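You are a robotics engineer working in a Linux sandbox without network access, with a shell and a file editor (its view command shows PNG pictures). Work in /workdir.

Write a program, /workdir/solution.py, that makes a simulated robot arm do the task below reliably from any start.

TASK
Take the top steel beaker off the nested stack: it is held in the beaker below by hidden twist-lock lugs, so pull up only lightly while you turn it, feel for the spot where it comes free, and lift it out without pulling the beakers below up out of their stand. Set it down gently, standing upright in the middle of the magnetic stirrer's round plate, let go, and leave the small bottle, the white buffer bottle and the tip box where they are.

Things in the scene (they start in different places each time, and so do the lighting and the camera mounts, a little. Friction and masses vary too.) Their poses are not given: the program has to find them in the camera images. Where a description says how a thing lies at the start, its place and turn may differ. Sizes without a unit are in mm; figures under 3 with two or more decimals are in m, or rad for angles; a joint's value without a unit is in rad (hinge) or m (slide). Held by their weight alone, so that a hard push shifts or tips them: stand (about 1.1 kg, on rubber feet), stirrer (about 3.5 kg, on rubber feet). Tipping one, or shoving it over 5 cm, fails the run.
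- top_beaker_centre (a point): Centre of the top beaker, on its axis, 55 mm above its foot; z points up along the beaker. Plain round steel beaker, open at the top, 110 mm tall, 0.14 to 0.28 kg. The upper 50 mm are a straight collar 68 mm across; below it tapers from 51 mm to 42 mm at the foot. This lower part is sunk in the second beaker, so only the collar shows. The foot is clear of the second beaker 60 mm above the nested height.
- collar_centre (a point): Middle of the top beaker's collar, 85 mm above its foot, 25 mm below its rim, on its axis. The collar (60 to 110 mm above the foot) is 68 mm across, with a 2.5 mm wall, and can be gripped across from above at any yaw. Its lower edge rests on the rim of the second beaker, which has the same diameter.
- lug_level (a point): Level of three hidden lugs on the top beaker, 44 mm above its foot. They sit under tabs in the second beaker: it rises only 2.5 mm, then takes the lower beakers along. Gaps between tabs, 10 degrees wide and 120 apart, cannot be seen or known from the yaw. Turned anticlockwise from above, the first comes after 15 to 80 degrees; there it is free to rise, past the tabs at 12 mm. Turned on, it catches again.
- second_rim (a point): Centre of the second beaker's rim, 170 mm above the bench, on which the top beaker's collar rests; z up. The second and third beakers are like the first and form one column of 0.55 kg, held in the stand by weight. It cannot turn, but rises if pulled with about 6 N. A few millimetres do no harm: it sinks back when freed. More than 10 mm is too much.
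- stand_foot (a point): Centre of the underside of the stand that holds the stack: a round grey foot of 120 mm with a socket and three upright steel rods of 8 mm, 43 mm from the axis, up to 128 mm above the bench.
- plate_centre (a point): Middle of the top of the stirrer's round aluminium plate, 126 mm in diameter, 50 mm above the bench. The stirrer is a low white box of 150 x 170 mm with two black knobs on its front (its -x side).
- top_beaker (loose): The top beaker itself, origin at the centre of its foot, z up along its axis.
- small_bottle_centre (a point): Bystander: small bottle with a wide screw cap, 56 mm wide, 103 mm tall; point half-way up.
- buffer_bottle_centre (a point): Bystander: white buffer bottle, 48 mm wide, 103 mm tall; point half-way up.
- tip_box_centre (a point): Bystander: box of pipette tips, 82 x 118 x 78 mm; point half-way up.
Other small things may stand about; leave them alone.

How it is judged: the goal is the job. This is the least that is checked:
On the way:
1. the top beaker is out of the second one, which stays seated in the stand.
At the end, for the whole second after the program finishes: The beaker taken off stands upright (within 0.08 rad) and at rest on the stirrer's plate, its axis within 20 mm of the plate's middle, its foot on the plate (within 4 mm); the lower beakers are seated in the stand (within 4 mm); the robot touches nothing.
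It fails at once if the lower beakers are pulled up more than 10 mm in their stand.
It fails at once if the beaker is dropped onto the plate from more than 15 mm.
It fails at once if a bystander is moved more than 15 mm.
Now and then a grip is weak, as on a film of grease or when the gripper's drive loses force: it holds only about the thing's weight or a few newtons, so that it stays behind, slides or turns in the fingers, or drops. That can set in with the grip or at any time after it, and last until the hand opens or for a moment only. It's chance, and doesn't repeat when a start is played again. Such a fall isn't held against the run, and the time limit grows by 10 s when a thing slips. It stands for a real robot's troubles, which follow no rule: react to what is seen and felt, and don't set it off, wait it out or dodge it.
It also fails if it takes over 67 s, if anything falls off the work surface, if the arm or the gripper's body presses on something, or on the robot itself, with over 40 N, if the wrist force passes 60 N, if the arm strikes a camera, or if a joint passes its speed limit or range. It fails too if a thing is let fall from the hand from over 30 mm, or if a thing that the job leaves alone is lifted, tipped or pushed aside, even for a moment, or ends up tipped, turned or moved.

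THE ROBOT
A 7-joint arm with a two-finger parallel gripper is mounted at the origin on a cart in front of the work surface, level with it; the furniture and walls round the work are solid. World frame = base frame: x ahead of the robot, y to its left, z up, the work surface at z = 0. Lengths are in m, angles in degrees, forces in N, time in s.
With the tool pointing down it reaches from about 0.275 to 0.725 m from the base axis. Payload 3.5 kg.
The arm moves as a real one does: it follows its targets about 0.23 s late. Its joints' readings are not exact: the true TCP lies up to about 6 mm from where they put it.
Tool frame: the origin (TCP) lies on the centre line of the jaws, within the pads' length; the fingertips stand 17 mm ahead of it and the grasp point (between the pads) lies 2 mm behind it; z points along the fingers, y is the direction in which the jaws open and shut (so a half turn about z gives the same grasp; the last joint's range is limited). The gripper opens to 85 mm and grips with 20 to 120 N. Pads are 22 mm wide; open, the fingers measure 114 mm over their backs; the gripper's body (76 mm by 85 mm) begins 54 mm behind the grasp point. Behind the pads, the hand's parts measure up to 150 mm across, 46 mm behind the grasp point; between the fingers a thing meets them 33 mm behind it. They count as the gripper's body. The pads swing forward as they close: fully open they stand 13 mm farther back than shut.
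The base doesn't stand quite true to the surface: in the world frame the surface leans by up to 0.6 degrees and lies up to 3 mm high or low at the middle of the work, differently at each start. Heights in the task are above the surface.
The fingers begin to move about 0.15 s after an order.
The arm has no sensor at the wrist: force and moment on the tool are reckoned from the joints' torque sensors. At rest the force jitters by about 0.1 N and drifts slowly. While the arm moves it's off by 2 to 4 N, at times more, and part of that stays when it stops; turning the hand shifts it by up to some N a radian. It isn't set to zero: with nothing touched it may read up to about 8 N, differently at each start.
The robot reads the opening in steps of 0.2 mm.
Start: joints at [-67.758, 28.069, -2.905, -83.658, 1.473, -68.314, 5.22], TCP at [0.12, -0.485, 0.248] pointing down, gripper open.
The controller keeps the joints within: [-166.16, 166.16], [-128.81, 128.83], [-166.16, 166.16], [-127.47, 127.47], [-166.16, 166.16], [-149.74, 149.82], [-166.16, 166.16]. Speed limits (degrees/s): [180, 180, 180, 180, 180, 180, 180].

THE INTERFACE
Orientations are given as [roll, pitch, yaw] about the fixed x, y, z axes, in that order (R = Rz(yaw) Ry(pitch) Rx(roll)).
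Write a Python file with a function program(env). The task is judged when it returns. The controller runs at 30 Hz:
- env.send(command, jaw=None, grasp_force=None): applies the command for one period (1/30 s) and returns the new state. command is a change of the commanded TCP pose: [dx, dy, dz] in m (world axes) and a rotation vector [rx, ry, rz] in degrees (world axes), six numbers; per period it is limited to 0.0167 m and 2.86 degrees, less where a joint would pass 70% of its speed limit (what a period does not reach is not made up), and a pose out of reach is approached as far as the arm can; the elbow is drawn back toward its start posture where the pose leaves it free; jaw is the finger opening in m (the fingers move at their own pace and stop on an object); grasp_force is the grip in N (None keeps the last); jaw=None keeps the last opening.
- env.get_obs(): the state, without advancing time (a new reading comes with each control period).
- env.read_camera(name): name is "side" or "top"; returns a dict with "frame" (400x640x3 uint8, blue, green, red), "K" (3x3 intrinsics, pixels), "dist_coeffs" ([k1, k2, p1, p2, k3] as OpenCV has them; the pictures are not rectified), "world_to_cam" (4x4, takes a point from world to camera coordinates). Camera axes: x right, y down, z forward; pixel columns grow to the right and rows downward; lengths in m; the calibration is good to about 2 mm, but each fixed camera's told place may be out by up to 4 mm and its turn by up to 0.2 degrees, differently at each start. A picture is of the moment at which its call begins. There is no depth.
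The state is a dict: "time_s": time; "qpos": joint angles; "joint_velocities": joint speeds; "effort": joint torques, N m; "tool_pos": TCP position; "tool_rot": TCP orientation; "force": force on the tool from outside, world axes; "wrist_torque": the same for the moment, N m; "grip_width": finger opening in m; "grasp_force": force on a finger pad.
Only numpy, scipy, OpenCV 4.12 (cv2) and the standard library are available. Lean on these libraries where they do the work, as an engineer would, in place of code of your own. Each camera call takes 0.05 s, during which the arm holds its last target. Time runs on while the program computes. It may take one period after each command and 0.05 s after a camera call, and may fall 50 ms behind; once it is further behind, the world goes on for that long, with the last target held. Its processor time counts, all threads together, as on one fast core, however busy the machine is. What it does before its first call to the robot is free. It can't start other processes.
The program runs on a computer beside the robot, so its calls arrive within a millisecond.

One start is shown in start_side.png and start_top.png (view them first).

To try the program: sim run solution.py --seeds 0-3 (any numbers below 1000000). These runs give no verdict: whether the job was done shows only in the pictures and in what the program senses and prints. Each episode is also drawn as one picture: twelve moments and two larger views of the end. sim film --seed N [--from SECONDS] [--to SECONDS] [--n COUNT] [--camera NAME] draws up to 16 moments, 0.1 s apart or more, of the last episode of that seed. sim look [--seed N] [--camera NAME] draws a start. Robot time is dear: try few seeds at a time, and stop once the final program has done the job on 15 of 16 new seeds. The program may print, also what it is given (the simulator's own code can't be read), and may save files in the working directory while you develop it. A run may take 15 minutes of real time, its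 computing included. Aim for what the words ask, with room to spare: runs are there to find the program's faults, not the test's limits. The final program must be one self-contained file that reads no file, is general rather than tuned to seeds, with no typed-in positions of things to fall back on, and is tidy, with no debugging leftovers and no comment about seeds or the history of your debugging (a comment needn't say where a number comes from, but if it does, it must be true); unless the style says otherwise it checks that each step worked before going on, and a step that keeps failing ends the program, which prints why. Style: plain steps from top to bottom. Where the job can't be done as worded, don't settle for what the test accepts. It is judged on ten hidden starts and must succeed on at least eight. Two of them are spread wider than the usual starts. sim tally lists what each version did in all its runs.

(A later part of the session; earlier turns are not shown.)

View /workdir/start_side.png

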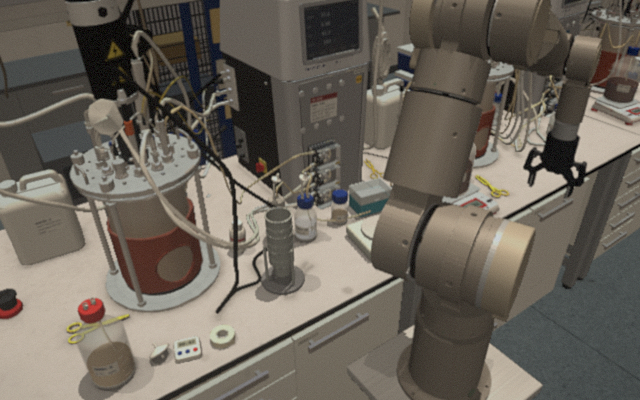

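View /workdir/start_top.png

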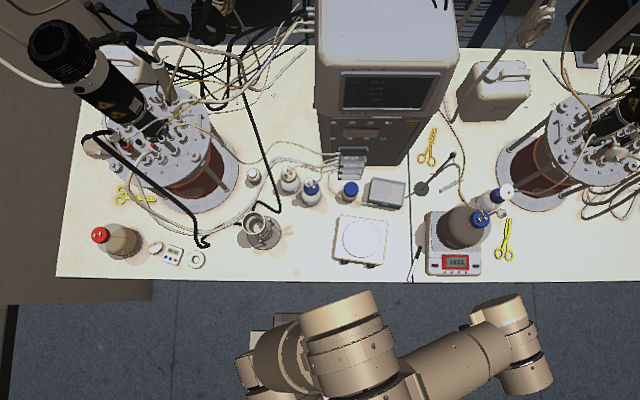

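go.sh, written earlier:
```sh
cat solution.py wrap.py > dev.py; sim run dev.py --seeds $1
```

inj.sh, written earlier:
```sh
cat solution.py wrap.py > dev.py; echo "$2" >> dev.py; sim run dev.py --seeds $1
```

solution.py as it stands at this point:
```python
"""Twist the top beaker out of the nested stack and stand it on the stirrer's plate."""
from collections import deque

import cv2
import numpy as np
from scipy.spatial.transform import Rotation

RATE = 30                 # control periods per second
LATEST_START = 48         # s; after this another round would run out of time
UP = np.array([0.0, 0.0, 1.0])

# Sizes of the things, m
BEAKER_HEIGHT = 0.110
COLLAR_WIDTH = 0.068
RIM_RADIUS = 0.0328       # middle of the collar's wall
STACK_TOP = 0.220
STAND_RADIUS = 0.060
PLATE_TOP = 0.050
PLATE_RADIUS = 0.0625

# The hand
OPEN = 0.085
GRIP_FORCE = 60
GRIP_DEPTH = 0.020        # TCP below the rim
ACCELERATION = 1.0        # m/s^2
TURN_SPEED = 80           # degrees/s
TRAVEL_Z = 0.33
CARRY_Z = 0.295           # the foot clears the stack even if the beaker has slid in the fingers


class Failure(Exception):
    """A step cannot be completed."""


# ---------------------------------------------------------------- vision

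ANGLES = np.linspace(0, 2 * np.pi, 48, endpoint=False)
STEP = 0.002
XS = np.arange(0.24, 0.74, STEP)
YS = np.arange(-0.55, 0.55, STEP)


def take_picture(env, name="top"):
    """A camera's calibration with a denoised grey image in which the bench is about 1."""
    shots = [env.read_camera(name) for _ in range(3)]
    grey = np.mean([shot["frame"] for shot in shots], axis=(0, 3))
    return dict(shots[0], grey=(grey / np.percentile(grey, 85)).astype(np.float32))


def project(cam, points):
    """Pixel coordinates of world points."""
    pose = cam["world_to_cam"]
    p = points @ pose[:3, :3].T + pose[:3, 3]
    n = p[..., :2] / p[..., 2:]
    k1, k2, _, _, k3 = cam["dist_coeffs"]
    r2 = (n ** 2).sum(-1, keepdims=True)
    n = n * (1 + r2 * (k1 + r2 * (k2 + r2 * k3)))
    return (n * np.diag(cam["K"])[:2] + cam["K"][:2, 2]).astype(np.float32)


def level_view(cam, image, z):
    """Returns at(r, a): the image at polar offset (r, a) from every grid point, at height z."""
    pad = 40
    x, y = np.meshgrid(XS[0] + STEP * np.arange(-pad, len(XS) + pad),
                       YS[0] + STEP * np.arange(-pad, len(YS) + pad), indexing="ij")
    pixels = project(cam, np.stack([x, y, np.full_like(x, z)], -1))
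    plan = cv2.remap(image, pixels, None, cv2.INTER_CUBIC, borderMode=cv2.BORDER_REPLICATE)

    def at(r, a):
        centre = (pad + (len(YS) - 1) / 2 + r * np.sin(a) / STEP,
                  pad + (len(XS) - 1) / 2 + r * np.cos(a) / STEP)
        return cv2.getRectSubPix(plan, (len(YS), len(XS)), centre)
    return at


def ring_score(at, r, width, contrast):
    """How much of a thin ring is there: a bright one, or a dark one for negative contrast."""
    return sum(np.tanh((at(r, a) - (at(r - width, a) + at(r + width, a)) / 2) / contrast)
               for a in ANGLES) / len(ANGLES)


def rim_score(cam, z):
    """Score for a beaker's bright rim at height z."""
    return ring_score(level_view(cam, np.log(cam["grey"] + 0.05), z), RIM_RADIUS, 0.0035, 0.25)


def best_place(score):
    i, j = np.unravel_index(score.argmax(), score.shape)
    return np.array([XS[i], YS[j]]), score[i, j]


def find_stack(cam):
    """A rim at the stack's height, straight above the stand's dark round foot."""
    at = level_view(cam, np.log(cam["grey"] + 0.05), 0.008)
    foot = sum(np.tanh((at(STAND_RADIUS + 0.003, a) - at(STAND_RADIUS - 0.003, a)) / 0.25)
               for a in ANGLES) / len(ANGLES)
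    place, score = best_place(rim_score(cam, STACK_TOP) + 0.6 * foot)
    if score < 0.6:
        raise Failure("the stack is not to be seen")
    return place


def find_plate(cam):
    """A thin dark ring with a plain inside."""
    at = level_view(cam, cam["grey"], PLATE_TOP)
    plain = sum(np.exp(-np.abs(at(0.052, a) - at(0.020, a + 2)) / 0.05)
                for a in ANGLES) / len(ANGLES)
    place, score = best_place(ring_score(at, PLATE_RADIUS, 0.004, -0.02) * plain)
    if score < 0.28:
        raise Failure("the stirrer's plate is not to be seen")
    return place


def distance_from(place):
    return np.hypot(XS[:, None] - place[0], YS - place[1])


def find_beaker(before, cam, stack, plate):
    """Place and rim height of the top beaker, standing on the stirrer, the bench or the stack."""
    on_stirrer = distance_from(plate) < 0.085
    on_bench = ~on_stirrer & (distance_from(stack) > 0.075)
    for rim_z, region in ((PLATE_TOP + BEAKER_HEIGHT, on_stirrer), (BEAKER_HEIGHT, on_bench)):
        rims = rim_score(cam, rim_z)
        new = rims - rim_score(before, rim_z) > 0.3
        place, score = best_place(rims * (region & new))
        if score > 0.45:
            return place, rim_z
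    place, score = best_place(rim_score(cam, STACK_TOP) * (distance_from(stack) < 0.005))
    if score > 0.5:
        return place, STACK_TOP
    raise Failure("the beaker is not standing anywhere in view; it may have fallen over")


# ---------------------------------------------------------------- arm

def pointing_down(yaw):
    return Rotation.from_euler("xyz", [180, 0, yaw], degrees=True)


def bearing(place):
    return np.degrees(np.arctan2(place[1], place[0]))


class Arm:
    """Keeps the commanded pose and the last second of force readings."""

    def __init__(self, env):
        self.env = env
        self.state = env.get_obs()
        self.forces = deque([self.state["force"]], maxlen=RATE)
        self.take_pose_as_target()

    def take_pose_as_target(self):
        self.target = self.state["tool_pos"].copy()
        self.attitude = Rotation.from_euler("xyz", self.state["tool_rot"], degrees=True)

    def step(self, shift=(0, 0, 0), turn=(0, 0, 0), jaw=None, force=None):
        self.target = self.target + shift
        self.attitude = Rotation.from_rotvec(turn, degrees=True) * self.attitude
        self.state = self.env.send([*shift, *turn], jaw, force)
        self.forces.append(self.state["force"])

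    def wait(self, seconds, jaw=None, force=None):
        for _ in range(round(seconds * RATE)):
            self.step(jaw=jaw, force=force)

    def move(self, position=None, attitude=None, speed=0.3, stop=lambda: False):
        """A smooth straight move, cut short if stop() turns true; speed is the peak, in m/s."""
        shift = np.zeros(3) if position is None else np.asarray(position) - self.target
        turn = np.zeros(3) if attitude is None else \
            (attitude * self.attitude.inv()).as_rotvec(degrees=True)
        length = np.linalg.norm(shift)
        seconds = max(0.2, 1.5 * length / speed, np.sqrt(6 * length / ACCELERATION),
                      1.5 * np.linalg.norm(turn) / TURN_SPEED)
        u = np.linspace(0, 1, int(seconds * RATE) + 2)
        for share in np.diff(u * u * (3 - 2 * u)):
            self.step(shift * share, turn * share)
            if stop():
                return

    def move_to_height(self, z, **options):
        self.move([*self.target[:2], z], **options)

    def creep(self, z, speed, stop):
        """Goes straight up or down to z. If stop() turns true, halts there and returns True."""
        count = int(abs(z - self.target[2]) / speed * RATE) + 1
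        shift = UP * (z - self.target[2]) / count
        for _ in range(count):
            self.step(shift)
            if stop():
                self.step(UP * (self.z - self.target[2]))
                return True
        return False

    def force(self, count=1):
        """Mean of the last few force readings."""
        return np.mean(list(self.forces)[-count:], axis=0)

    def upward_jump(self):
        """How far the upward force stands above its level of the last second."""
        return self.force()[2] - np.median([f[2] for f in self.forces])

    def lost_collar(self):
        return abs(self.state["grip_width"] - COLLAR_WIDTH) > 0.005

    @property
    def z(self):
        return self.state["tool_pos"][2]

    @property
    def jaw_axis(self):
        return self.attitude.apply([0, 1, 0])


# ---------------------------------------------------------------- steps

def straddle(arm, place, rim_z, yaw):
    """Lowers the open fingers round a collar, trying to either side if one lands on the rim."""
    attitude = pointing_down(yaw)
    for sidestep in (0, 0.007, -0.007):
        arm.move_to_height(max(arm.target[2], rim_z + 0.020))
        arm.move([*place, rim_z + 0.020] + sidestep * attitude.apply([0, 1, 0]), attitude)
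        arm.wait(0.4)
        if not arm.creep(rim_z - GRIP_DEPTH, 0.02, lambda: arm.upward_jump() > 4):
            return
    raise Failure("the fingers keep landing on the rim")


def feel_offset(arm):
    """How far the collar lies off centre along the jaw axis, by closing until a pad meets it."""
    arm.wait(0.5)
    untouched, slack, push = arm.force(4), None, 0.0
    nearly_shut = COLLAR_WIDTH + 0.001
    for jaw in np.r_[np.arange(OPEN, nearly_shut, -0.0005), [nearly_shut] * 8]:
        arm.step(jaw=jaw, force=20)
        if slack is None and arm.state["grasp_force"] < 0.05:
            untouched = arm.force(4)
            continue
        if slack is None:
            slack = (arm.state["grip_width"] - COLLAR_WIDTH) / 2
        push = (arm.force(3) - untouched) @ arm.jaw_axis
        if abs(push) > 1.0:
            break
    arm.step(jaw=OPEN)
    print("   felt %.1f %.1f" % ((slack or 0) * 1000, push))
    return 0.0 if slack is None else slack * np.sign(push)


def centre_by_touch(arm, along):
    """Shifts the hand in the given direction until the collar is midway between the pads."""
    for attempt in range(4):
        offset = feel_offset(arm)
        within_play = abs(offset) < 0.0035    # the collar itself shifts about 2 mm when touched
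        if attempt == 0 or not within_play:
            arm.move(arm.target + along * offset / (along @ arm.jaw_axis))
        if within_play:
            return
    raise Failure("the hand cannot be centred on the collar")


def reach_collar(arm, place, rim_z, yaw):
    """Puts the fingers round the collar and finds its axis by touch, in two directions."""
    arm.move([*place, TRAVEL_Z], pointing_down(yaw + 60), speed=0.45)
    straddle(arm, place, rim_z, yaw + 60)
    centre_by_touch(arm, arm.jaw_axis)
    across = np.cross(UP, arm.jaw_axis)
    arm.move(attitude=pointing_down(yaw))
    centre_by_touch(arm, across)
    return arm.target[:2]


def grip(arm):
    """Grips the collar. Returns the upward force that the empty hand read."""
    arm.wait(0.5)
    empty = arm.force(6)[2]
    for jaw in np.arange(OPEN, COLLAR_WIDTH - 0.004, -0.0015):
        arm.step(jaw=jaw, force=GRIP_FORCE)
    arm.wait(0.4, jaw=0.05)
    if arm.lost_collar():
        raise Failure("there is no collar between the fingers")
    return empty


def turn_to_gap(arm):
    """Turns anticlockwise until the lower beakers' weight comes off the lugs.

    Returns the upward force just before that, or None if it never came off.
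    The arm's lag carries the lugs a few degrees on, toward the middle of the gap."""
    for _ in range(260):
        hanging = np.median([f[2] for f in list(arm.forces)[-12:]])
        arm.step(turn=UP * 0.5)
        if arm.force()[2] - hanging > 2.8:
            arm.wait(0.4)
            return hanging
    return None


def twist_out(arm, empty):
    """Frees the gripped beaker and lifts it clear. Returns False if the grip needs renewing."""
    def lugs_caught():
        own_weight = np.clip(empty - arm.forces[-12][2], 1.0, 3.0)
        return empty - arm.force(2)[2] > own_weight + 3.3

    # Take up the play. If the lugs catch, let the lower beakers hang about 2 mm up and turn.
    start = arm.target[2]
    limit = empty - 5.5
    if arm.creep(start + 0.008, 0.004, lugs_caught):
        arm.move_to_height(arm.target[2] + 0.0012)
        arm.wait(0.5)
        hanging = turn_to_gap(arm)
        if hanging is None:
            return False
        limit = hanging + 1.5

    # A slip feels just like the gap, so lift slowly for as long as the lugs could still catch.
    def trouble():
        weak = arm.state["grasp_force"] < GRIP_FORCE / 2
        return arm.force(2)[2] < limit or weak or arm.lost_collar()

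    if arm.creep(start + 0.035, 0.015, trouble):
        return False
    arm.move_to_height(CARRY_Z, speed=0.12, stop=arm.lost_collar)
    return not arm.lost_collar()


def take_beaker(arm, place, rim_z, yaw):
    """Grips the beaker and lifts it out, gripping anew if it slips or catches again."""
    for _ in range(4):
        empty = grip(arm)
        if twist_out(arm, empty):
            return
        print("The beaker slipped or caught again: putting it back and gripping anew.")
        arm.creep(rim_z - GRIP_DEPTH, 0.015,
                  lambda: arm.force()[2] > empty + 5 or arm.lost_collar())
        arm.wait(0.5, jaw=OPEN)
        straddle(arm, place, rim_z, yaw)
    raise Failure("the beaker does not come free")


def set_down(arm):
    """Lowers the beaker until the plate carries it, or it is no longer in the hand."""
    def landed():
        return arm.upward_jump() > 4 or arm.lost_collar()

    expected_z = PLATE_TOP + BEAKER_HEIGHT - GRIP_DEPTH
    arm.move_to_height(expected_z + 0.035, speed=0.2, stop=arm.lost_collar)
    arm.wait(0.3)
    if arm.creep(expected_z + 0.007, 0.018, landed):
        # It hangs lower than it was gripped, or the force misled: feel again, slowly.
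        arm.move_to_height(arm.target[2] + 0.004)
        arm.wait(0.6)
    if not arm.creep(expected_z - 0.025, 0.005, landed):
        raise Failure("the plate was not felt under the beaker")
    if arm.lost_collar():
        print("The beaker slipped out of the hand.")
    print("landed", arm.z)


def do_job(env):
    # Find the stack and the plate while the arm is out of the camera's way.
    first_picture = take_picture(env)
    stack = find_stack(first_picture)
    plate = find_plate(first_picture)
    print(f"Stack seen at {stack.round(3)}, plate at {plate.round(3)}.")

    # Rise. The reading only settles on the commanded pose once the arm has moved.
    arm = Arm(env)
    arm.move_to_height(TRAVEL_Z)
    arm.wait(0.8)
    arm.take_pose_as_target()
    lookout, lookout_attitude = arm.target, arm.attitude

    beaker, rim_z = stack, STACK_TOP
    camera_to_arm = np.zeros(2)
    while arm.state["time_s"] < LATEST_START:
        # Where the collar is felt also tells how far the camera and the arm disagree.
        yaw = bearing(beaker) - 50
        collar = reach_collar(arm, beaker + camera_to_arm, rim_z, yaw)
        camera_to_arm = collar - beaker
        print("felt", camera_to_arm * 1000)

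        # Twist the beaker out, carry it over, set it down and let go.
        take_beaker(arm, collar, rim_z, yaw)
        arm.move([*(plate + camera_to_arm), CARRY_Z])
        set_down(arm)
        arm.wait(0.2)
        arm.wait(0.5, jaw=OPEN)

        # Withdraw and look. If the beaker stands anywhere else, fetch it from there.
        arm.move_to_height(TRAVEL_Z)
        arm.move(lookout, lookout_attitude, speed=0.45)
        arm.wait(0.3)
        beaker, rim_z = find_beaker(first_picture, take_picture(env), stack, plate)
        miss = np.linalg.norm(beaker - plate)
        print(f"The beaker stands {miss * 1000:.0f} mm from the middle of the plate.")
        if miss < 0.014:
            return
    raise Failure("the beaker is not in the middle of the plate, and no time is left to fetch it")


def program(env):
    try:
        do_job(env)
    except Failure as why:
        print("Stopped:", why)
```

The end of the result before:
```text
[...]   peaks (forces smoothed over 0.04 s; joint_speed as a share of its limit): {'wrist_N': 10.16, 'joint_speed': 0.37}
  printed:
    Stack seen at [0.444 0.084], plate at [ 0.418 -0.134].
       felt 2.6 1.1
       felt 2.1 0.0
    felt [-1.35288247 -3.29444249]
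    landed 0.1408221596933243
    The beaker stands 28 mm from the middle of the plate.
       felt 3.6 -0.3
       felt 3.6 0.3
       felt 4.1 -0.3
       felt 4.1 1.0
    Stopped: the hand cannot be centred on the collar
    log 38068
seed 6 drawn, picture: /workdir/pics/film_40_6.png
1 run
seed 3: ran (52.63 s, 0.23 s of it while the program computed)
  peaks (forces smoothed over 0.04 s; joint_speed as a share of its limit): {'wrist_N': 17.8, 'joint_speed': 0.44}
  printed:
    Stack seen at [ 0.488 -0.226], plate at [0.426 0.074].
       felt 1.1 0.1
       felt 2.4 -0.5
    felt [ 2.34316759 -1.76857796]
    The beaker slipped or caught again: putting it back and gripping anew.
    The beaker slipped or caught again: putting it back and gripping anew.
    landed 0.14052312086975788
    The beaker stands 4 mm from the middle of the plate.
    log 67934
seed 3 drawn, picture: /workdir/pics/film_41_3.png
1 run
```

```bash
cd /workdir; python3 pl.py R/67934.pkl 17 45; python3 - <<'E'
import pickle,numpy as np,glob
from scipy.spatial.transform import Rotation as R
for f in sorted(glob.glob('R/?????.pkl')):
    L=pickle.load(open(f,'rb'));i=0;out=[]
    while i<len(L):
        if 'centre' in L[i]['tag'] and L[i]['jaw']<.0849:
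            j=i
            while L[j]['jaw']<.0849:j+=1
            t=[k for k in range(i,j) if L[k]['grasp_force']>=.05]
            if t:
                y=R.from_euler('xyz',L[i]['tool_rot'],degrees=True).apply([0,1,0]);k=t[0]
                F=np.array([l['force']@y for l in L[k-4:j]]);M=np.array([np.cross([0,0,1],l['wrist_torque'])@y/.2 for l in L[k-4:j]])
                F-=F[:4].mean();M-=M[:4].mean()
                out.append('[%.1f last %.1f mean %.2f M %.2f]'%((L[k]['grip_width']-.068)*500,F[-3:].mean(),F[4:].mean(),M[4:].mean()))
            i=j
        i+=1
    print(f[2:7],*out)
E
```

View /workdir/m.png

```text
07738 [7.1 last 1.2 mean 0.78 M 0.67] [1.6 last -0.5 mean -0.33 M -0.28] [4.6 last -1.0 mean -0.75 M -0.34] [2.4 last 0.5 mean 0.46 M 0.36]
17748 [7.6 last 1.2 mean 0.46 M 0.91] [1.4 last -0.4 mean -0.43 M -0.40] [5.3 last -1.2 mean -0.67 M -0.59] [1.9 last 0.8 mean 0.77 M 0.46]
21083 [4.3 last 1.2 mean 0.57 M 0.30] [1.9 last -0.4 mean -0.53 M -0.25] [4.1 last -1.0 mean -0.64 M -0.26] [2.1 last 0.5 mean 0.67 M 0.73] [1.9 last -0.4 mean -0.45 M -0.16]
26406 [4.8 last 1.0 mean 0.84 M 0.51] [1.6 last -0.6 mean -0.42 M -0.61] [4.3 last -1.3 mean -0.92 M -1.16] [1.9 last 0.1 mean 0.45 M 1.15]
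36358 [7.6 last 1.3 mean 0.67 M 0.66] [0.5 last 0.0 mean 0.04 M -0.31] [2.4 last -1.0 mean -0.49 M -1.07]
38068 [2.6 last 1.1 mean 0.70 M 0.60] [2.1 last 0.0 mean -0.08 M -0.16] [3.6 last -0.3 mean -0.22 M -0.36] [3.6 last 0.3 mean 0.52 M 0.91] [4.1 last -0.3 mean -0.42 M -0.50] [4.1 last 1.0 mean 0.76 M 1.28]
49512 [6.6 last 1.2 mean 0.66 M 0.70] [2.4 last -0.2 mean -0.38 M -0.32] [0.5 last 0.1 mean 0.10 M 0.37] [4.1 last -1.2 mean -0.56 M -1.06] [1.9 last 0.5 mean 0.58 M 0.38]
61564 [4.6 last 1.1 mean 0.88 M 0.69] [2.4 last -0.5 mean -0.71 M -0.47] [1.9 last 1.1 mean 0.69 M 0.82]
64932 [6.3 last 0.1 mean 0.22 M 0.28] [2.9 last -1.1 mean -0.99 M -0.90]
67934 [1.1 last 0.1 mean 0.23 M 0.45] [2.4 last -0.5 mean -0.61 M -0.61]
72287 [2.1 last 1.4 mean 1.06 M 1.03] [1.9 last -0.4 mean -0.44 M -0.33]
82652 [1.9 last 0.9 mean 0.60 M 0.32] [3.8 last -1.0 mean -0.40 M -0.69] [2.4 last 0.3 mean 0.43 M 0.43]
82941 [4.6 last 1.2 mean 0.76 M 0.76] [2.4 last -1.0 mean -0.75 M -0.66] [1.6 last -0.2 mean -0.52 M -0.64]
93887 [1.9 last 0.9 mean 0.76 M 0.31] [3.3 last 0.7 mean 0.66 M 0.69]
```

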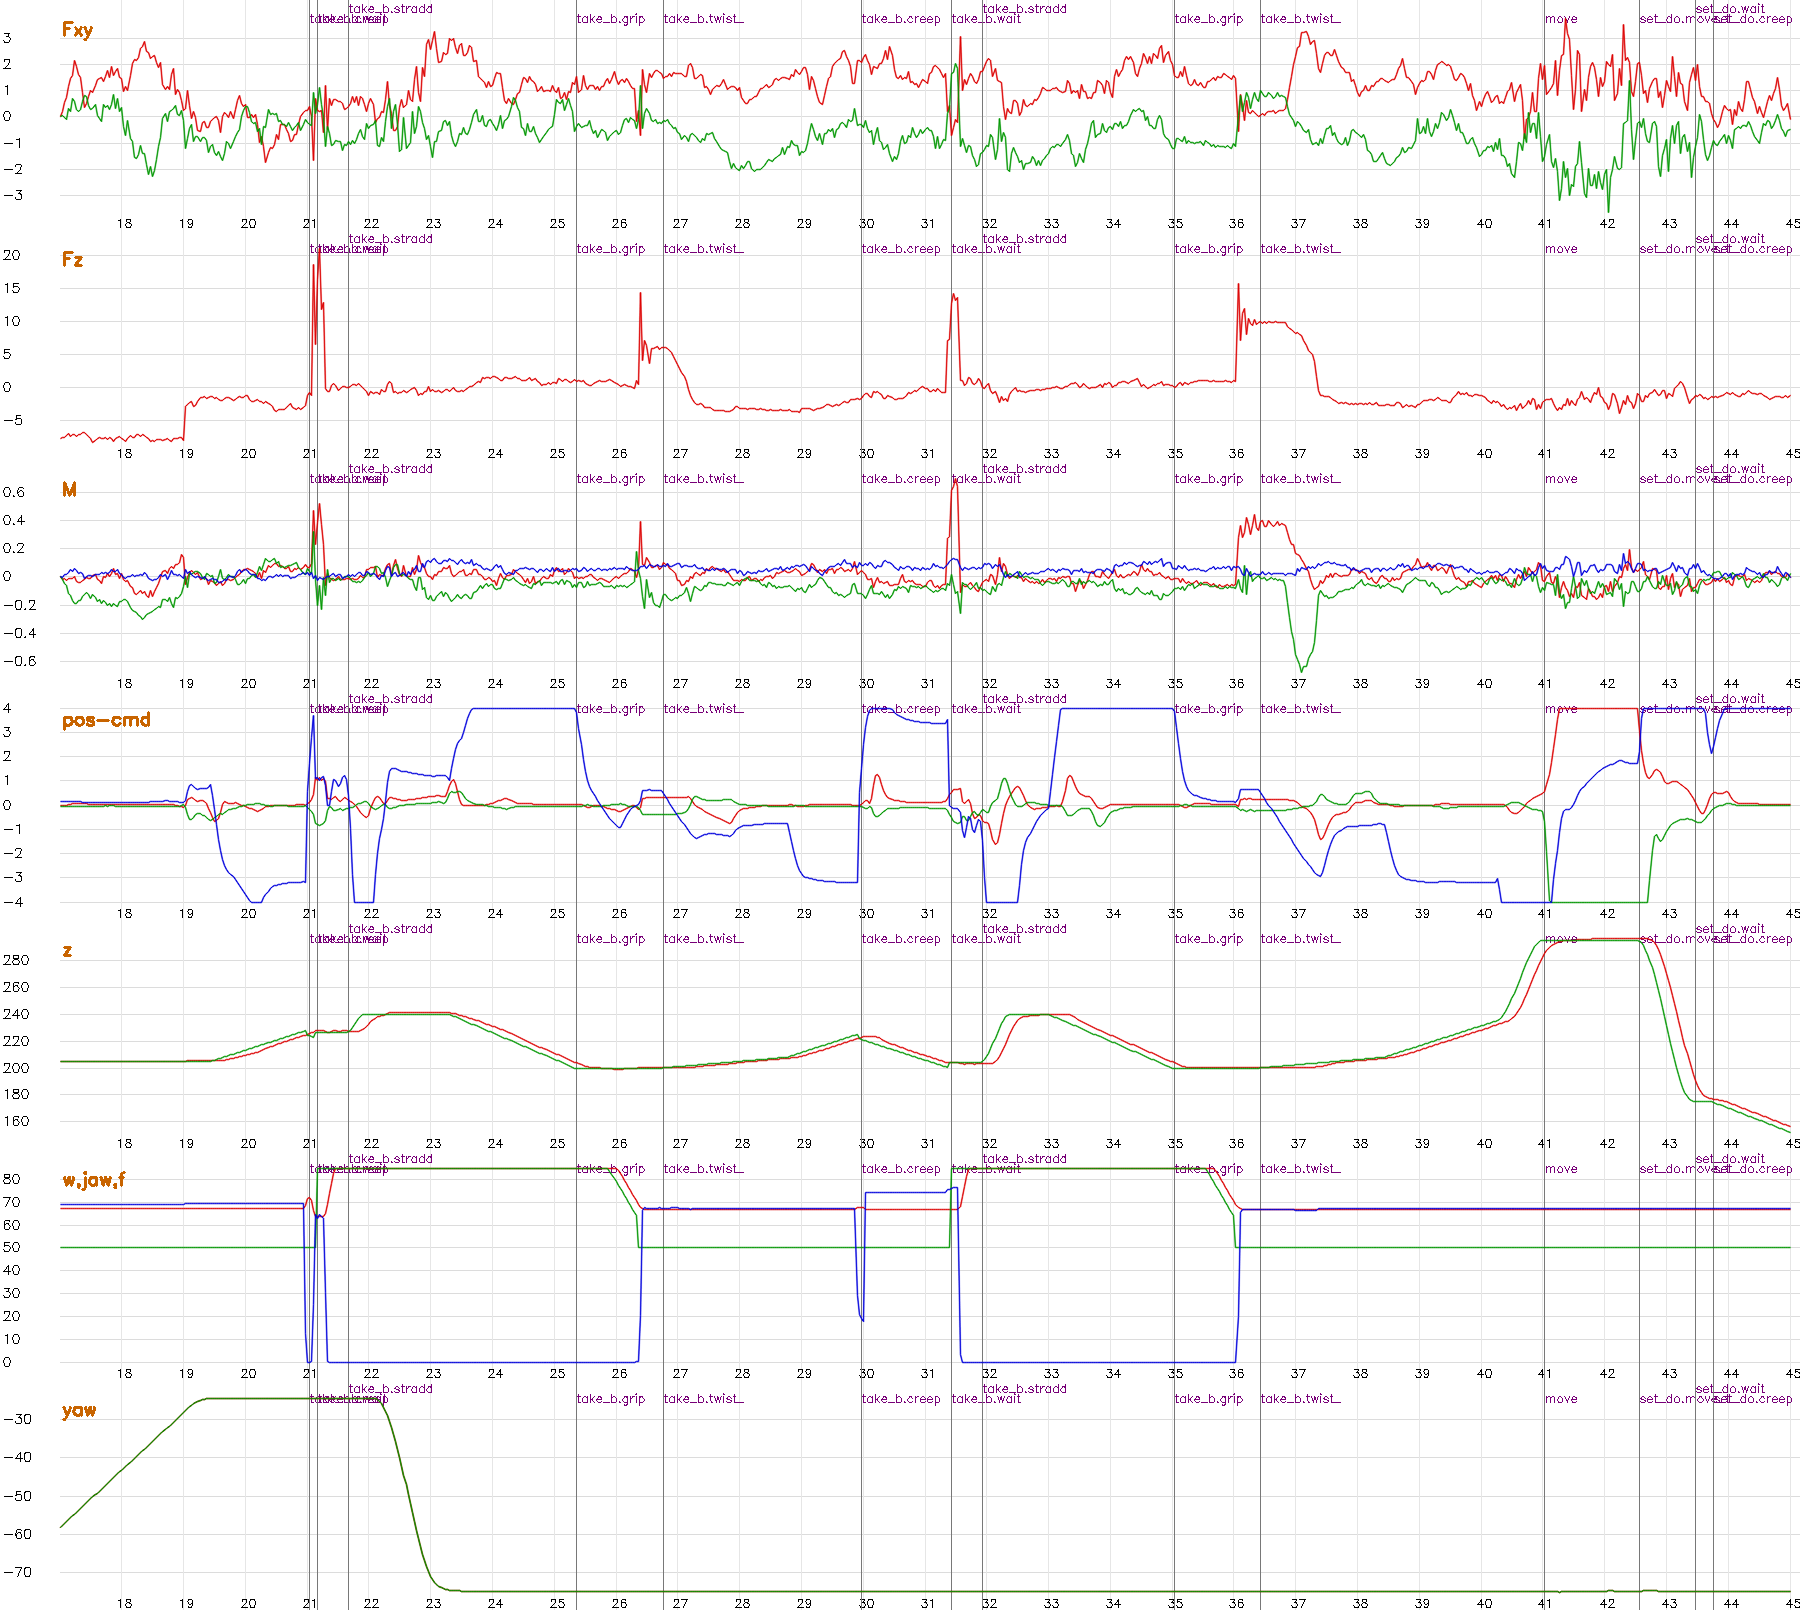

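```bash
cd /workdir; python3 - <<'E'
s=open('solution.py').read()
def rep(a,b):
    global s
    assert s.count(a)==1,a
    s=s.replace(a,b)
a=s.index('    untouched, slack, push =');b=s.index('def centre_by_touch')
s=s[:a]+'''    untouched, slack, pushes = arm.force(4), 0.0, []
    nearly_shut = COLLAR_WIDTH + 0.001
    for jaw in np.r_[np.arange(OPEN, nearly_shut, -0.0005), [nearly_shut] * 8]:
        arm.step(jaw=jaw, force=20)
        if not pushes:
            if arm.state["grasp_force"] < 0.05:
                untouched = arm.force(4)
                continue
            slack = (arm.state["grip_width"] - COLLAR_WIDTH) / 2
        pushes.append((arm.force() - untouched) @ arm.jaw_axis)
        if len(pushes) >= 3 and abs(np.mean(pushes[-3:])) > 1.0:
            break
    arm.step(jaw=OPEN)
    return slack * np.sign(sum(pushes))


'''+s[b:]
rep('''    centre_by_touch(arm, arm.jaw_axis)
    across = np.cross(UP, arm.jaw_axis)
    arm.move(attitude=pointing_down(yaw))
    centre_by_touch(arm, across)
''','''    if rim_z == STACK_TOP:    # a loose beaker slides when touched, and the grip centres it
        centre_by_touch(arm, arm.jaw_axis)
        across = np.cross(UP, arm.jaw_axis)
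        arm.move(attitude=pointing_down(yaw))
        centre_by_touch(arm, across)
''')
rep('''    def lugs_caught():
        own_weight = np.clip(empty - arm.forces[-12][2], 1.0, 3.0)
        return empty - arm.force(2)[2] > own_weight + 3.3
''','''    start, seated = arm.target[2], arm.z

    def lugs_caught():
        own_weight = np.clip(empty - arm.forces[-11][2], 1.0, 3.0)
        return arm.z > seated + 0.002 and empty - arm.force(2)[2] > own_weight + 3.3
''')
rep('''    start = arm.target[2]
    limit = empty - 5.5
''','')
rep('''        limit = hanging + 1.5
''','''        limit = hanging + 1.5
    else:
        limit = max(arm.force(10)[2] - 3.3, empty - 7)
''')
rep('''    print("landed", arm.z)\n''','')
rep('''        print("felt", camera_to_arm * 1000)\n''','')
open('solution.py','w').write(s)
E
sh inj.sh 6 "
_sd=set_down;_n=[]
def set_down(arm):
    if not _n: _n.append(1);arm.move(arm.target+[.02,.025,0])
    _sd(arm)"; cat solution.py | sed -n '/^# -* steps/,$p'
```

```text
seed 6: ran (56.78 s, 0.33 s of it while the program computed)
  peaks (forces smoothed over 0.04 s; joint_speed as a share of its limit): {'wrist_N': 9.32, 'joint_speed': 0.37}
  printed:
    Stack seen at [0.444 0.084], plate at [ 0.418 -0.134].
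    The beaker stands 31 mm from the middle of the plate.
    The beaker stands 2 mm from the middle of the plate.
    log 38068
seed 6 drawn, picture: /workdir/pics/film_42_6.png
1 run
# ---------------------------------------------------------------- steps

def straddle(arm, place, rim_z, yaw):
    """Lowers the open fingers round a collar, trying to either side if one lands on the rim."""
    attitude = pointing_down(yaw)
    for sidestep in (0, 0.007, -0.007):
        arm.move_to_height(max(arm.target[2], rim_z + 0.020))
        arm.move([*place, rim_z + 0.020] + sidestep * attitude.apply([0, 1, 0]), attitude)
        arm.wait(0.4)
        if not arm.creep(rim_z - GRIP_DEPTH, 0.02, lambda: arm.upward_jump() > 4):
            return
    raise Failure("the fingers keep landing on the rim")


def feel_offset(arm):
    """How far the collar lies off centre along the jaw axis, by closing until a pad meets it."""
    arm.wait(0.5)
    untouched, slack, pushes = arm.force(4), 0.0, []
    nearly_shut = COLLAR_WIDTH + 0.001
    for jaw in np.r_[np.arange(OPEN, nearly_shut, -0.0005), [nearly_shut] * 8]:
        arm.step(jaw=jaw, force=20)
        if not pushes:
            if arm.state["grasp_force"] < 0.05:
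                untouched = arm.force(4)
                continue
            slack = (arm.state["grip_width"] - COLLAR_WIDTH) / 2
        pushes.append((arm.force() - untouched) @ arm.jaw_axis)
        if len(pushes) >= 3 and abs(np.mean(pushes[-3:])) > 1.0:
            break
    arm.step(jaw=OPEN)
    return slack * np.sign(sum(pushes))


def centre_by_touch(arm, along):
    """Shifts the hand in the given direction until the collar is midway between the pads."""
    for attempt in range(4):
        offset = feel_offset(arm)
        within_play = abs(offset) < 0.0035    # the collar itself shifts about 2 mm when touched
        if attempt == 0 or not within_play:
            arm.move(arm.target + along * offset / (along @ arm.jaw_axis))
        if within_play:
            return
    raise Failure("the hand cannot be centred on the collar")


def reach_collar(arm, place, rim_z, yaw):
    """Puts the fingers round the collar and finds its axis by touch, in two directions."""
    arm.move([*place, TRAVEL_Z], pointing_down(yaw + 60), speed=0.45)
    straddle(arm, place, rim_z, yaw + 60)
    if rim_z == STACK_TOP:    # a loose beaker slides when touched, and the grip centres it
        centre_by_touch(arm, arm.jaw_axis)
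        across = np.cross(UP, arm.jaw_axis)
        arm.move(attitude=pointing_down(yaw))
        centre_by_touch(arm, across)
    return arm.target[:2]


def grip(arm):
    """Grips the collar. Returns the upward force that the empty hand read."""
    arm.wait(0.5)
    empty = arm.force(6)[2]
    for jaw in np.arange(OPEN, COLLAR_WIDTH - 0.004, -0.0015):
        arm.step(jaw=jaw, force=GRIP_FORCE)
    arm.wait(0.4, jaw=0.05)
    if arm.lost_collar():
        raise Failure("there is no collar between the fingers")
    return empty


def turn_to_gap(arm):
    """Turns anticlockwise until the lower beakers' weight comes off the lugs.

    Returns the upward force just before that, or None if it never came off.
    The arm's lag carries the lugs a few degrees on, toward the middle of the gap."""
    for _ in range(260):
        hanging = np.median([f[2] for f in list(arm.forces)[-12:]])
        arm.step(turn=UP * 0.5)
        if arm.force()[2] - hanging > 2.8:
            arm.wait(0.4)
            return hanging
    return None


def twist_out(arm, empty):
    """Frees the gripped beaker and lifts it clear. Returns False if the grip needs renewing."""
    start, seated = arm.target[2], arm.z

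    def lugs_caught():
        own_weight = np.clip(empty - arm.forces[-11][2], 1.0, 3.0)
        return arm.z > seated + 0.002 and empty - arm.force(2)[2] > own_weight + 3.3

    # Take up the play. If the lugs catch, let the lower beakers hang about 2 mm up and turn.
    if arm.creep(start + 0.008, 0.004, lugs_caught):
        arm.move_to_height(arm.target[2] + 0.0012)
        arm.wait(0.5)
        hanging = turn_to_gap(arm)
        if hanging is None:
            return False
        limit = hanging + 1.5
    else:
        limit = max(arm.force(10)[2] - 3.3, empty - 7)

    # A slip feels just like the gap, so lift slowly for as long as the lugs could still catch.
    def trouble():
        weak = arm.state["grasp_force"] < GRIP_FORCE / 2
        return arm.force(2)[2] < limit or weak or arm.lost_collar()

    if arm.creep(start + 0.035, 0.015, trouble):
        return False
    arm.move_to_height(CARRY_Z, speed=0.12, stop=arm.lost_collar)
    return not arm.lost_collar()


def take_beaker(arm, place, rim_z, yaw):
    """Grips the beaker and lifts it out, gripping anew if it slips or catches again."""
    for _ in range(4):
        empty = grip(arm)
        if twist_out(arm, empty):
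            return
        print("The beaker slipped or caught again: putting it back and gripping anew.")
        arm.creep(rim_z - GRIP_DEPTH, 0.015,
                  lambda: arm.force()[2] > empty + 5 or arm.lost_collar())
        arm.wait(0.5, jaw=OPEN)
        straddle(arm, place, rim_z, yaw)
    raise Failure("the beaker does not come free")


def set_down(arm):
    """Lowers the beaker until the plate carries it, or it is no longer in the hand."""
    def landed():
        return arm.upward_jump() > 4 or arm.lost_collar()

    expected_z = PLATE_TOP + BEAKER_HEIGHT - GRIP_DEPTH
    arm.move_to_height(expected_z + 0.035, speed=0.2, stop=arm.lost_collar)
    arm.wait(0.3)
    if arm.creep(expected_z + 0.007, 0.018, landed):
        # It hangs lower than it was gripped, or the force misled: feel again, slowly.
        arm.move_to_height(arm.target[2] + 0.004)
        arm.wait(0.6)
    if not arm.creep(expected_z - 0.025, 0.005, landed):
        raise Failure("the plate was not felt under the beaker")
    if arm.lost_collar():
        print("The beaker slipped out of the hand.")


def do_job(env):
    # Find the stack and the plate while the arm is out of the camera's way.
    first_picture = take_picture(env)
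    stack = find_stack(first_picture)
    plate = find_plate(first_picture)
    print(f"Stack seen at {stack.round(3)}, plate at {plate.round(3)}.")

    # Rise. The reading only settles on the commanded pose once the arm has moved.
    arm = Arm(env)
    arm.move_to_height(TRAVEL_Z)
    arm.wait(0.8)
    arm.take_pose_as_target()
    lookout, lookout_attitude = arm.target, arm.attitude

    beaker, rim_z = stack, STACK_TOP
    camera_to_arm = np.zeros(2)
    while arm.state["time_s"] < LATEST_START:
        # Where the collar is felt also tells how far the camera and the arm disagree.
        yaw = bearing(beaker) - 50
        collar = reach_collar(arm, beaker + camera_to_arm, rim_z, yaw)
        camera_to_arm = collar - beaker

        # Twist the beaker out, carry it over, set it down and let go.
        take_beaker(arm, collar, rim_z, yaw)
        arm.move([*(plate + camera_to_arm), CARRY_Z])
        set_down(arm)
        arm.wait(0.2)
        arm.wait(0.5, jaw=OPEN)

        # Withdraw and look. If the beaker stands anywhere else, fetch it from there.
        arm.move_to_height(TRAVEL_Z)
        arm.move(lookout, lookout_attitude, speed=0.45)
        arm.wait(0.3)
        beaker, rim_z = find_beaker(first_picture, take_picture(env), stack, plate)
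        miss = np.linalg.norm(beaker - plate)
        print(f"The beaker stands {miss * 1000:.0f} mm from the middle of the plate.")
        if miss < 0.014:
            return
    raise Failure("the beaker is not in the middle of the plate, and no time is left to fetch it")


def program(env):
    try:
        do_job(env)
    except Failure as why:
        print("Stopped:", why)
```

```bash
cd /workdir; python3 - <<'E'
s=open('solution.py').read()
def rep(a,b):
    global s
    assert s.count(a)==1,a
    s=s.replace(a,b)
rep('''    # Rise. The reading only settles on the commanded pose once the arm has moved.
    arm = Arm(env)
    arm.move_to_height(TRAVEL_Z)
    arm.wait(0.8)
    arm.take_pose_as_target()
''','''    # Rise above the things on the bench.
    arm = Arm(env)
    arm.move_to_height(TRAVEL_Z)
''')
rep('''speed=0.45)
    straddle(''','''speed=0.45)
    arm.wait(0.8)
    arm.take_pose_as_target()    # the controller may have cut the long move short
    straddle(''')
rep("start + 0.035","start + 0.040")
open('solution.py','w').write(s)
E
sim run solution.py --seeds 100-107
```

```text
seed 100: ran (36.01 s, 0.07 s of it while the program computed)
  peaks (forces smoothed over 0.04 s; joint_speed as a share of its limit): {'wrist_N': 10.85, 'joint_speed': 0.38}
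  printed:
    Stack seen at [0.478 0.174], plate at [ 0.408 -0.21 ].
    The beaker stands 6 mm from the middle of the plate.
seed 101: ran (43.05 s, 0.05 s of it while the program computed)
  peaks (forces smoothed over 0.04 s; joint_speed as a share of its limit): {'wrist_N': 8.18, 'joint_speed': 0.44}
  printed:
    Stack seen at [ 0.54  -0.186], plate at [0.418 0.132].
    The beaker slipped or caught again: putting it back and gripping anew.
    The beaker stands 4 mm from the middle of the plate.
seed 102: ran (33.84 s, 0.11 s of it while the program computed)
  peaks (forces smoothed over 0.04 s; joint_speed as a share of its limit): {'wrist_N': 9.11, 'joint_speed': 0.38}
  printed:
    Stack seen at [0.538 0.104], plate at [ 0.448 -0.198].
    The beaker stands 4 mm from the middle of the plate.
seed 103: ran (40.77 s, 0.07 s of it while the program computed)
  peaks (forces smoothed over 0.04 s; joint_speed as a share of its limit): {'wrist_N': 14.61, 'joint_speed': 0.41}
  printed:
    Stack seen at [ 0.492 -0.328], plate at [0.43  0.098].
    The beaker stands 4 mm from the middle of the plate.
seed 104: ran (38.63 s, 0.1 s of it while the program computed)
  peaks (forces smoothed over 0.04 s; joint_speed as a share of its limit): {'wrist_N': 7.85, 'joint_speed': 0.38}
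  printed:
    Stack seen at [0.552 0.182], plate at [ 0.392 -0.164].
    The beaker stands 2 mm from the middle of the plate.
seed 105: ran (36.3 s, 0.1 s of it while the program computed)
  peaks (forces smoothed over 0.04 s; joint_speed as a share of its limit): {'wrist_N': 10.38, 'joint_speed': 0.38}
  printed:
    Stack seen at [0.426 0.208], plate at [ 0.452 -0.242].
    The beaker stands 4 mm from the middle of the plate.
seed 106: ran (51.32 s, 0.08 s of it while the program computed)
  peaks (forces smoothed over 0.04 s; joint_speed as a share of its limit): {'wrist_N': 17.76, 'joint_speed': 0.43}
  printed:
    Stack seen at [ 0.438 -0.18 ], plate at [0.43  0.148].
    The beaker slipped or caught again: putting it back and gripping anew.
    The beaker stands 4 mm from the middle of the plate.
seed 107: ran (32.24 s, 0.07 s of it while the program computed)
  peaks (forces smoothed over 0.04 s; joint_speed as a share of its limit): {'wrist_N': 8.41, 'joint_speed': 0.38}
  printed:
    Stack seen at [0.478 0.   ], plate at [ 0.452 -0.302].
    The beaker stands 4 mm from the middle of the plate.
seed 100 drawn, picture: /workdir/pics/film_50_100.png
seed 101 drawn, picture: /workdir/pics/film_50_101.png
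seed 102 drawn, picture: /workdir/pics/film_50_102.png
seed 103 drawn, picture: /workdir/pics/film_50_103.png
seed 104 drawn, picture: /workdir/pics/film_50_104.png
seed 105 drawn, picture: /workdir/pics/film_50_105.png
seed 106 drawn, picture: /workdir/pics/film_50_106.png
seed 107 drawn, picture: /workdir/pics/film_50_107.png
8 run
```

```bash
cd /workdir; sim run solution.py --seeds 108-115; sim tally | tail -8
python3 - <<'E'
import cv2,glob,numpy as np
I=[]
for s in range(100,116):
    im=cv2.imread(glob.glob(f'pics/film_*_{s}.png')[0])[675:]
    t=np.hstack([im[170:320,160:430],im[170:320,760:990]]);cv2.putText(t,str(s),(2,14),0,.5,(0,0,255),2);I.append(cv2.resize(t,None,fx=1.3,fy=1.3))
I+=[I[0]*0]*2
cv2.imwrite('m.png',np.vstack([np.hstack(I[i:i+3]) for i in range(0,18,3)]))
E
```

View /workdir/m.png

```text
seed 108: ran (34.43 s, 0.1 s of it while the program computed)
  peaks (forces smoothed over 0.04 s; joint_speed as a share of its limit): {'wrist_N': 7.87, 'joint_speed': 0.42}
  printed:
    Stack seen at [ 0.448 -0.226], plate at [0.434 0.108].
    The beaker stands 3 mm from the middle of the plate.
seed 109: ran (35.17 s)
  peaks (forces smoothed over 0.04 s; joint_speed as a share of its limit): {'wrist_N': 8.38, 'joint_speed': 0.38}
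  printed:
    Stack seen at [ 0.394 -0.288], plate at [0.474 0.098].
    The beaker stands 3 mm from the middle of the plate.
seed 110: ran (35.79 s, 0.19 s of it while the program computed)
  peaks (forces smoothed over 0.04 s; joint_speed as a share of its limit): {'wrist_N': 8.02, 'joint_speed': 0.4}
  printed:
    Stack seen at [ 0.39  -0.216], plate at [0.476 0.182].
    The beaker stands 4 mm from the middle of the plate.
seed 111: ran (35.57 s)
  peaks (forces smoothed over 0.04 s; joint_speed as a share of its limit): {'wrist_N': 9.76, 'joint_speed': 0.37}
  printed:
    Stack seen at [0.402 0.132], plate at [ 0.476 -0.286].
    The beaker stands 3 mm from the middle of the plate.
seed 112: ran (35.98 s, 0.17 s of it while the program computed)
  peaks (forces smoothed over 0.04 s; joint_speed as a share of its limit): {'wrist_N': 10.84, 'joint_speed': 0.38}
  printed:
    Stack seen at [0.466 0.128], plate at [ 0.448 -0.264].
    The beaker stands 4 mm from the middle of the plate.
seed 113: ran (33.52 s, 0.08 s of it while the program computed)
  peaks (forces smoothed over 0.04 s; joint_speed as a share of its limit): {'wrist_N': 9.59, 'joint_speed': 0.38}
  printed:
    Stack seen at [ 0.476 -0.052], plate at [ 0.5   -0.278].
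    The beaker stands 3 mm from the middle of the plate.
seed 114: ran (34.38 s, 0.05 s of it while the program computed)
  peaks (forces smoothed over 0.04 s; joint_speed as a share of its limit): {'wrist_N': 8.33, 'joint_speed': 0.43}
  printed:
    Stack seen at [ 0.452 -0.232], plate at [0.408 0.1  ].
    The beaker stands 4 mm from the middle of the plate.
seed 115: ran (34.24 s, 0.07 s of it while the program computed)
  peaks (forces smoothed over 0.04 s; joint_speed as a share of its limit): {'wrist_N': 11.27, 'joint_speed': 0.44}
  printed:
    Stack seen at [ 0.422 -0.182], plate at [0.406 0.11 ].
    The beaker stands 2 mm from the middle of the plate.
seed 108 drawn, picture: /workdir/pics/film_58_108.png
seed 109 drawn, picture: /workdir/pics/film_58_109.png
seed 110 drawn, picture: /workdir/pics/film_58_110.png
seed 111 drawn, picture: /workdir/pics/film_58_111.png
seed 112 drawn, picture: /workdir/pics/film_58_112.png
seed 113 drawn, picture: /workdir/pics/film_58_113.png
seed 114 drawn, picture: /workdir/pics/film_58_114.png
seed 115 drawn, picture: /workdir/pics/film_58_115.png
8 run
version 8, dev.py: 1 runs, on seeds 11; peak wrist force 18 N, highest fall 2 mm, largest shift of a thing to be left alone 0 mm
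version 9, dev.py: 1 runs, on seeds 13; peak wrist force 7 N, highest fall 101 mm, largest shift of a thing to be left alone 1 mm
version 10, dev.py: 1 runs, on seeds 10; peak wrist force 8 N, highest fall 116 mm, largest shift of a thing to be left alone 0 mm
version 11, dev.py: 1 runs, on seeds 13; peak wrist force 22 N, highest fall 1 mm, largest shift of a thing to be left alone 0 mm
version 12, dev.py: 1 runs, on seeds 6; peak wrist force 10 N, highest fall 0 mm, largest shift of a thing to be left alone 4 mm
version 13, dev.py: 1 runs, on seeds 3; peak wrist force 18 N, highest fall 14 mm, largest shift of a thing to be left alone 0 mm
version 14, dev.py: 1 runs, on seeds 6; peak wrist force 9 N, highest fall 0 mm, largest shift of a thing to be left alone 0 mm
version 15, solution.py as it stands: 16 runs, on seeds 100-115; peak wrist force 18 N, highest fall 0 mm, largest shift of a thing to be left alone 1 mm
```

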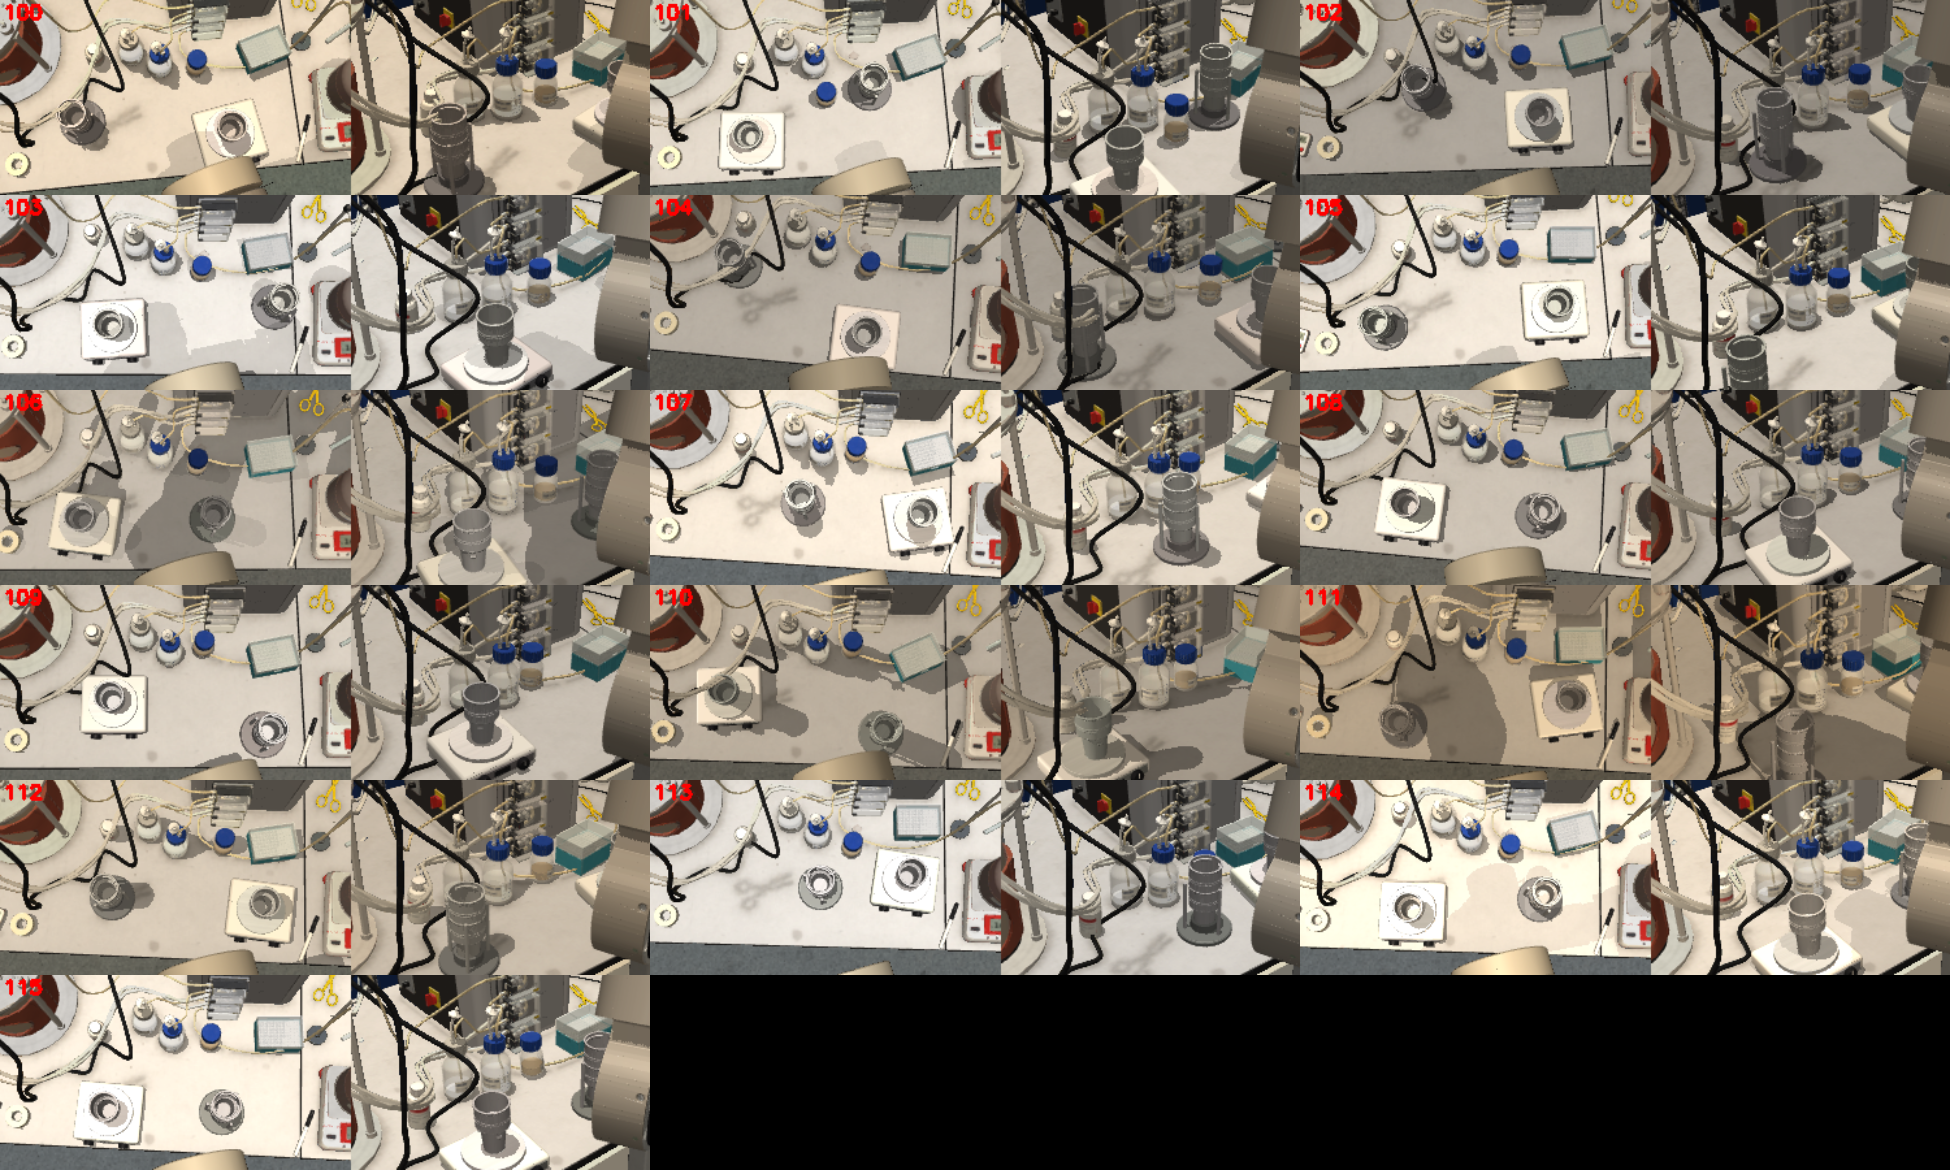

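```bash
cd /workdir; grep -n "print\|import\|open(\|seed" solution.py; mkdir -p dev && mv D L R cap.py e1.py e2.py v0.py v2.py vis.py head.py arm.py an.py dump.py pl.py wrap.py dev.py go.sh inj.sh log.pkl m*.png dev/; rm -rf __pycache__; ls; sim tally | tail -1
```

```text
2:from collections import deque
4:import cv2
5:import numpy as np
6:from scipy.spatial.transform import Rotation
336:        print("The beaker slipped or caught again: putting it back and gripping anew.")
359:        print("The beaker slipped out of the hand.")
367:    print(f"Stack seen at {stack.round(3)}, plate at {plate.round(3)}.")
395:        print(f"The beaker stands {miss * 1000:.0f} mm from the middle of the plate.")
405:        print("Stopped:", why)
dev
pics
solution.py
start_side.png
start_top.png
version 15, solution.py as it stands: 16 runs, on seeds 100-115; peak wrist force 18 N, highest fall 0 mm, largest shift of a thing to be left alone 1 mm
```

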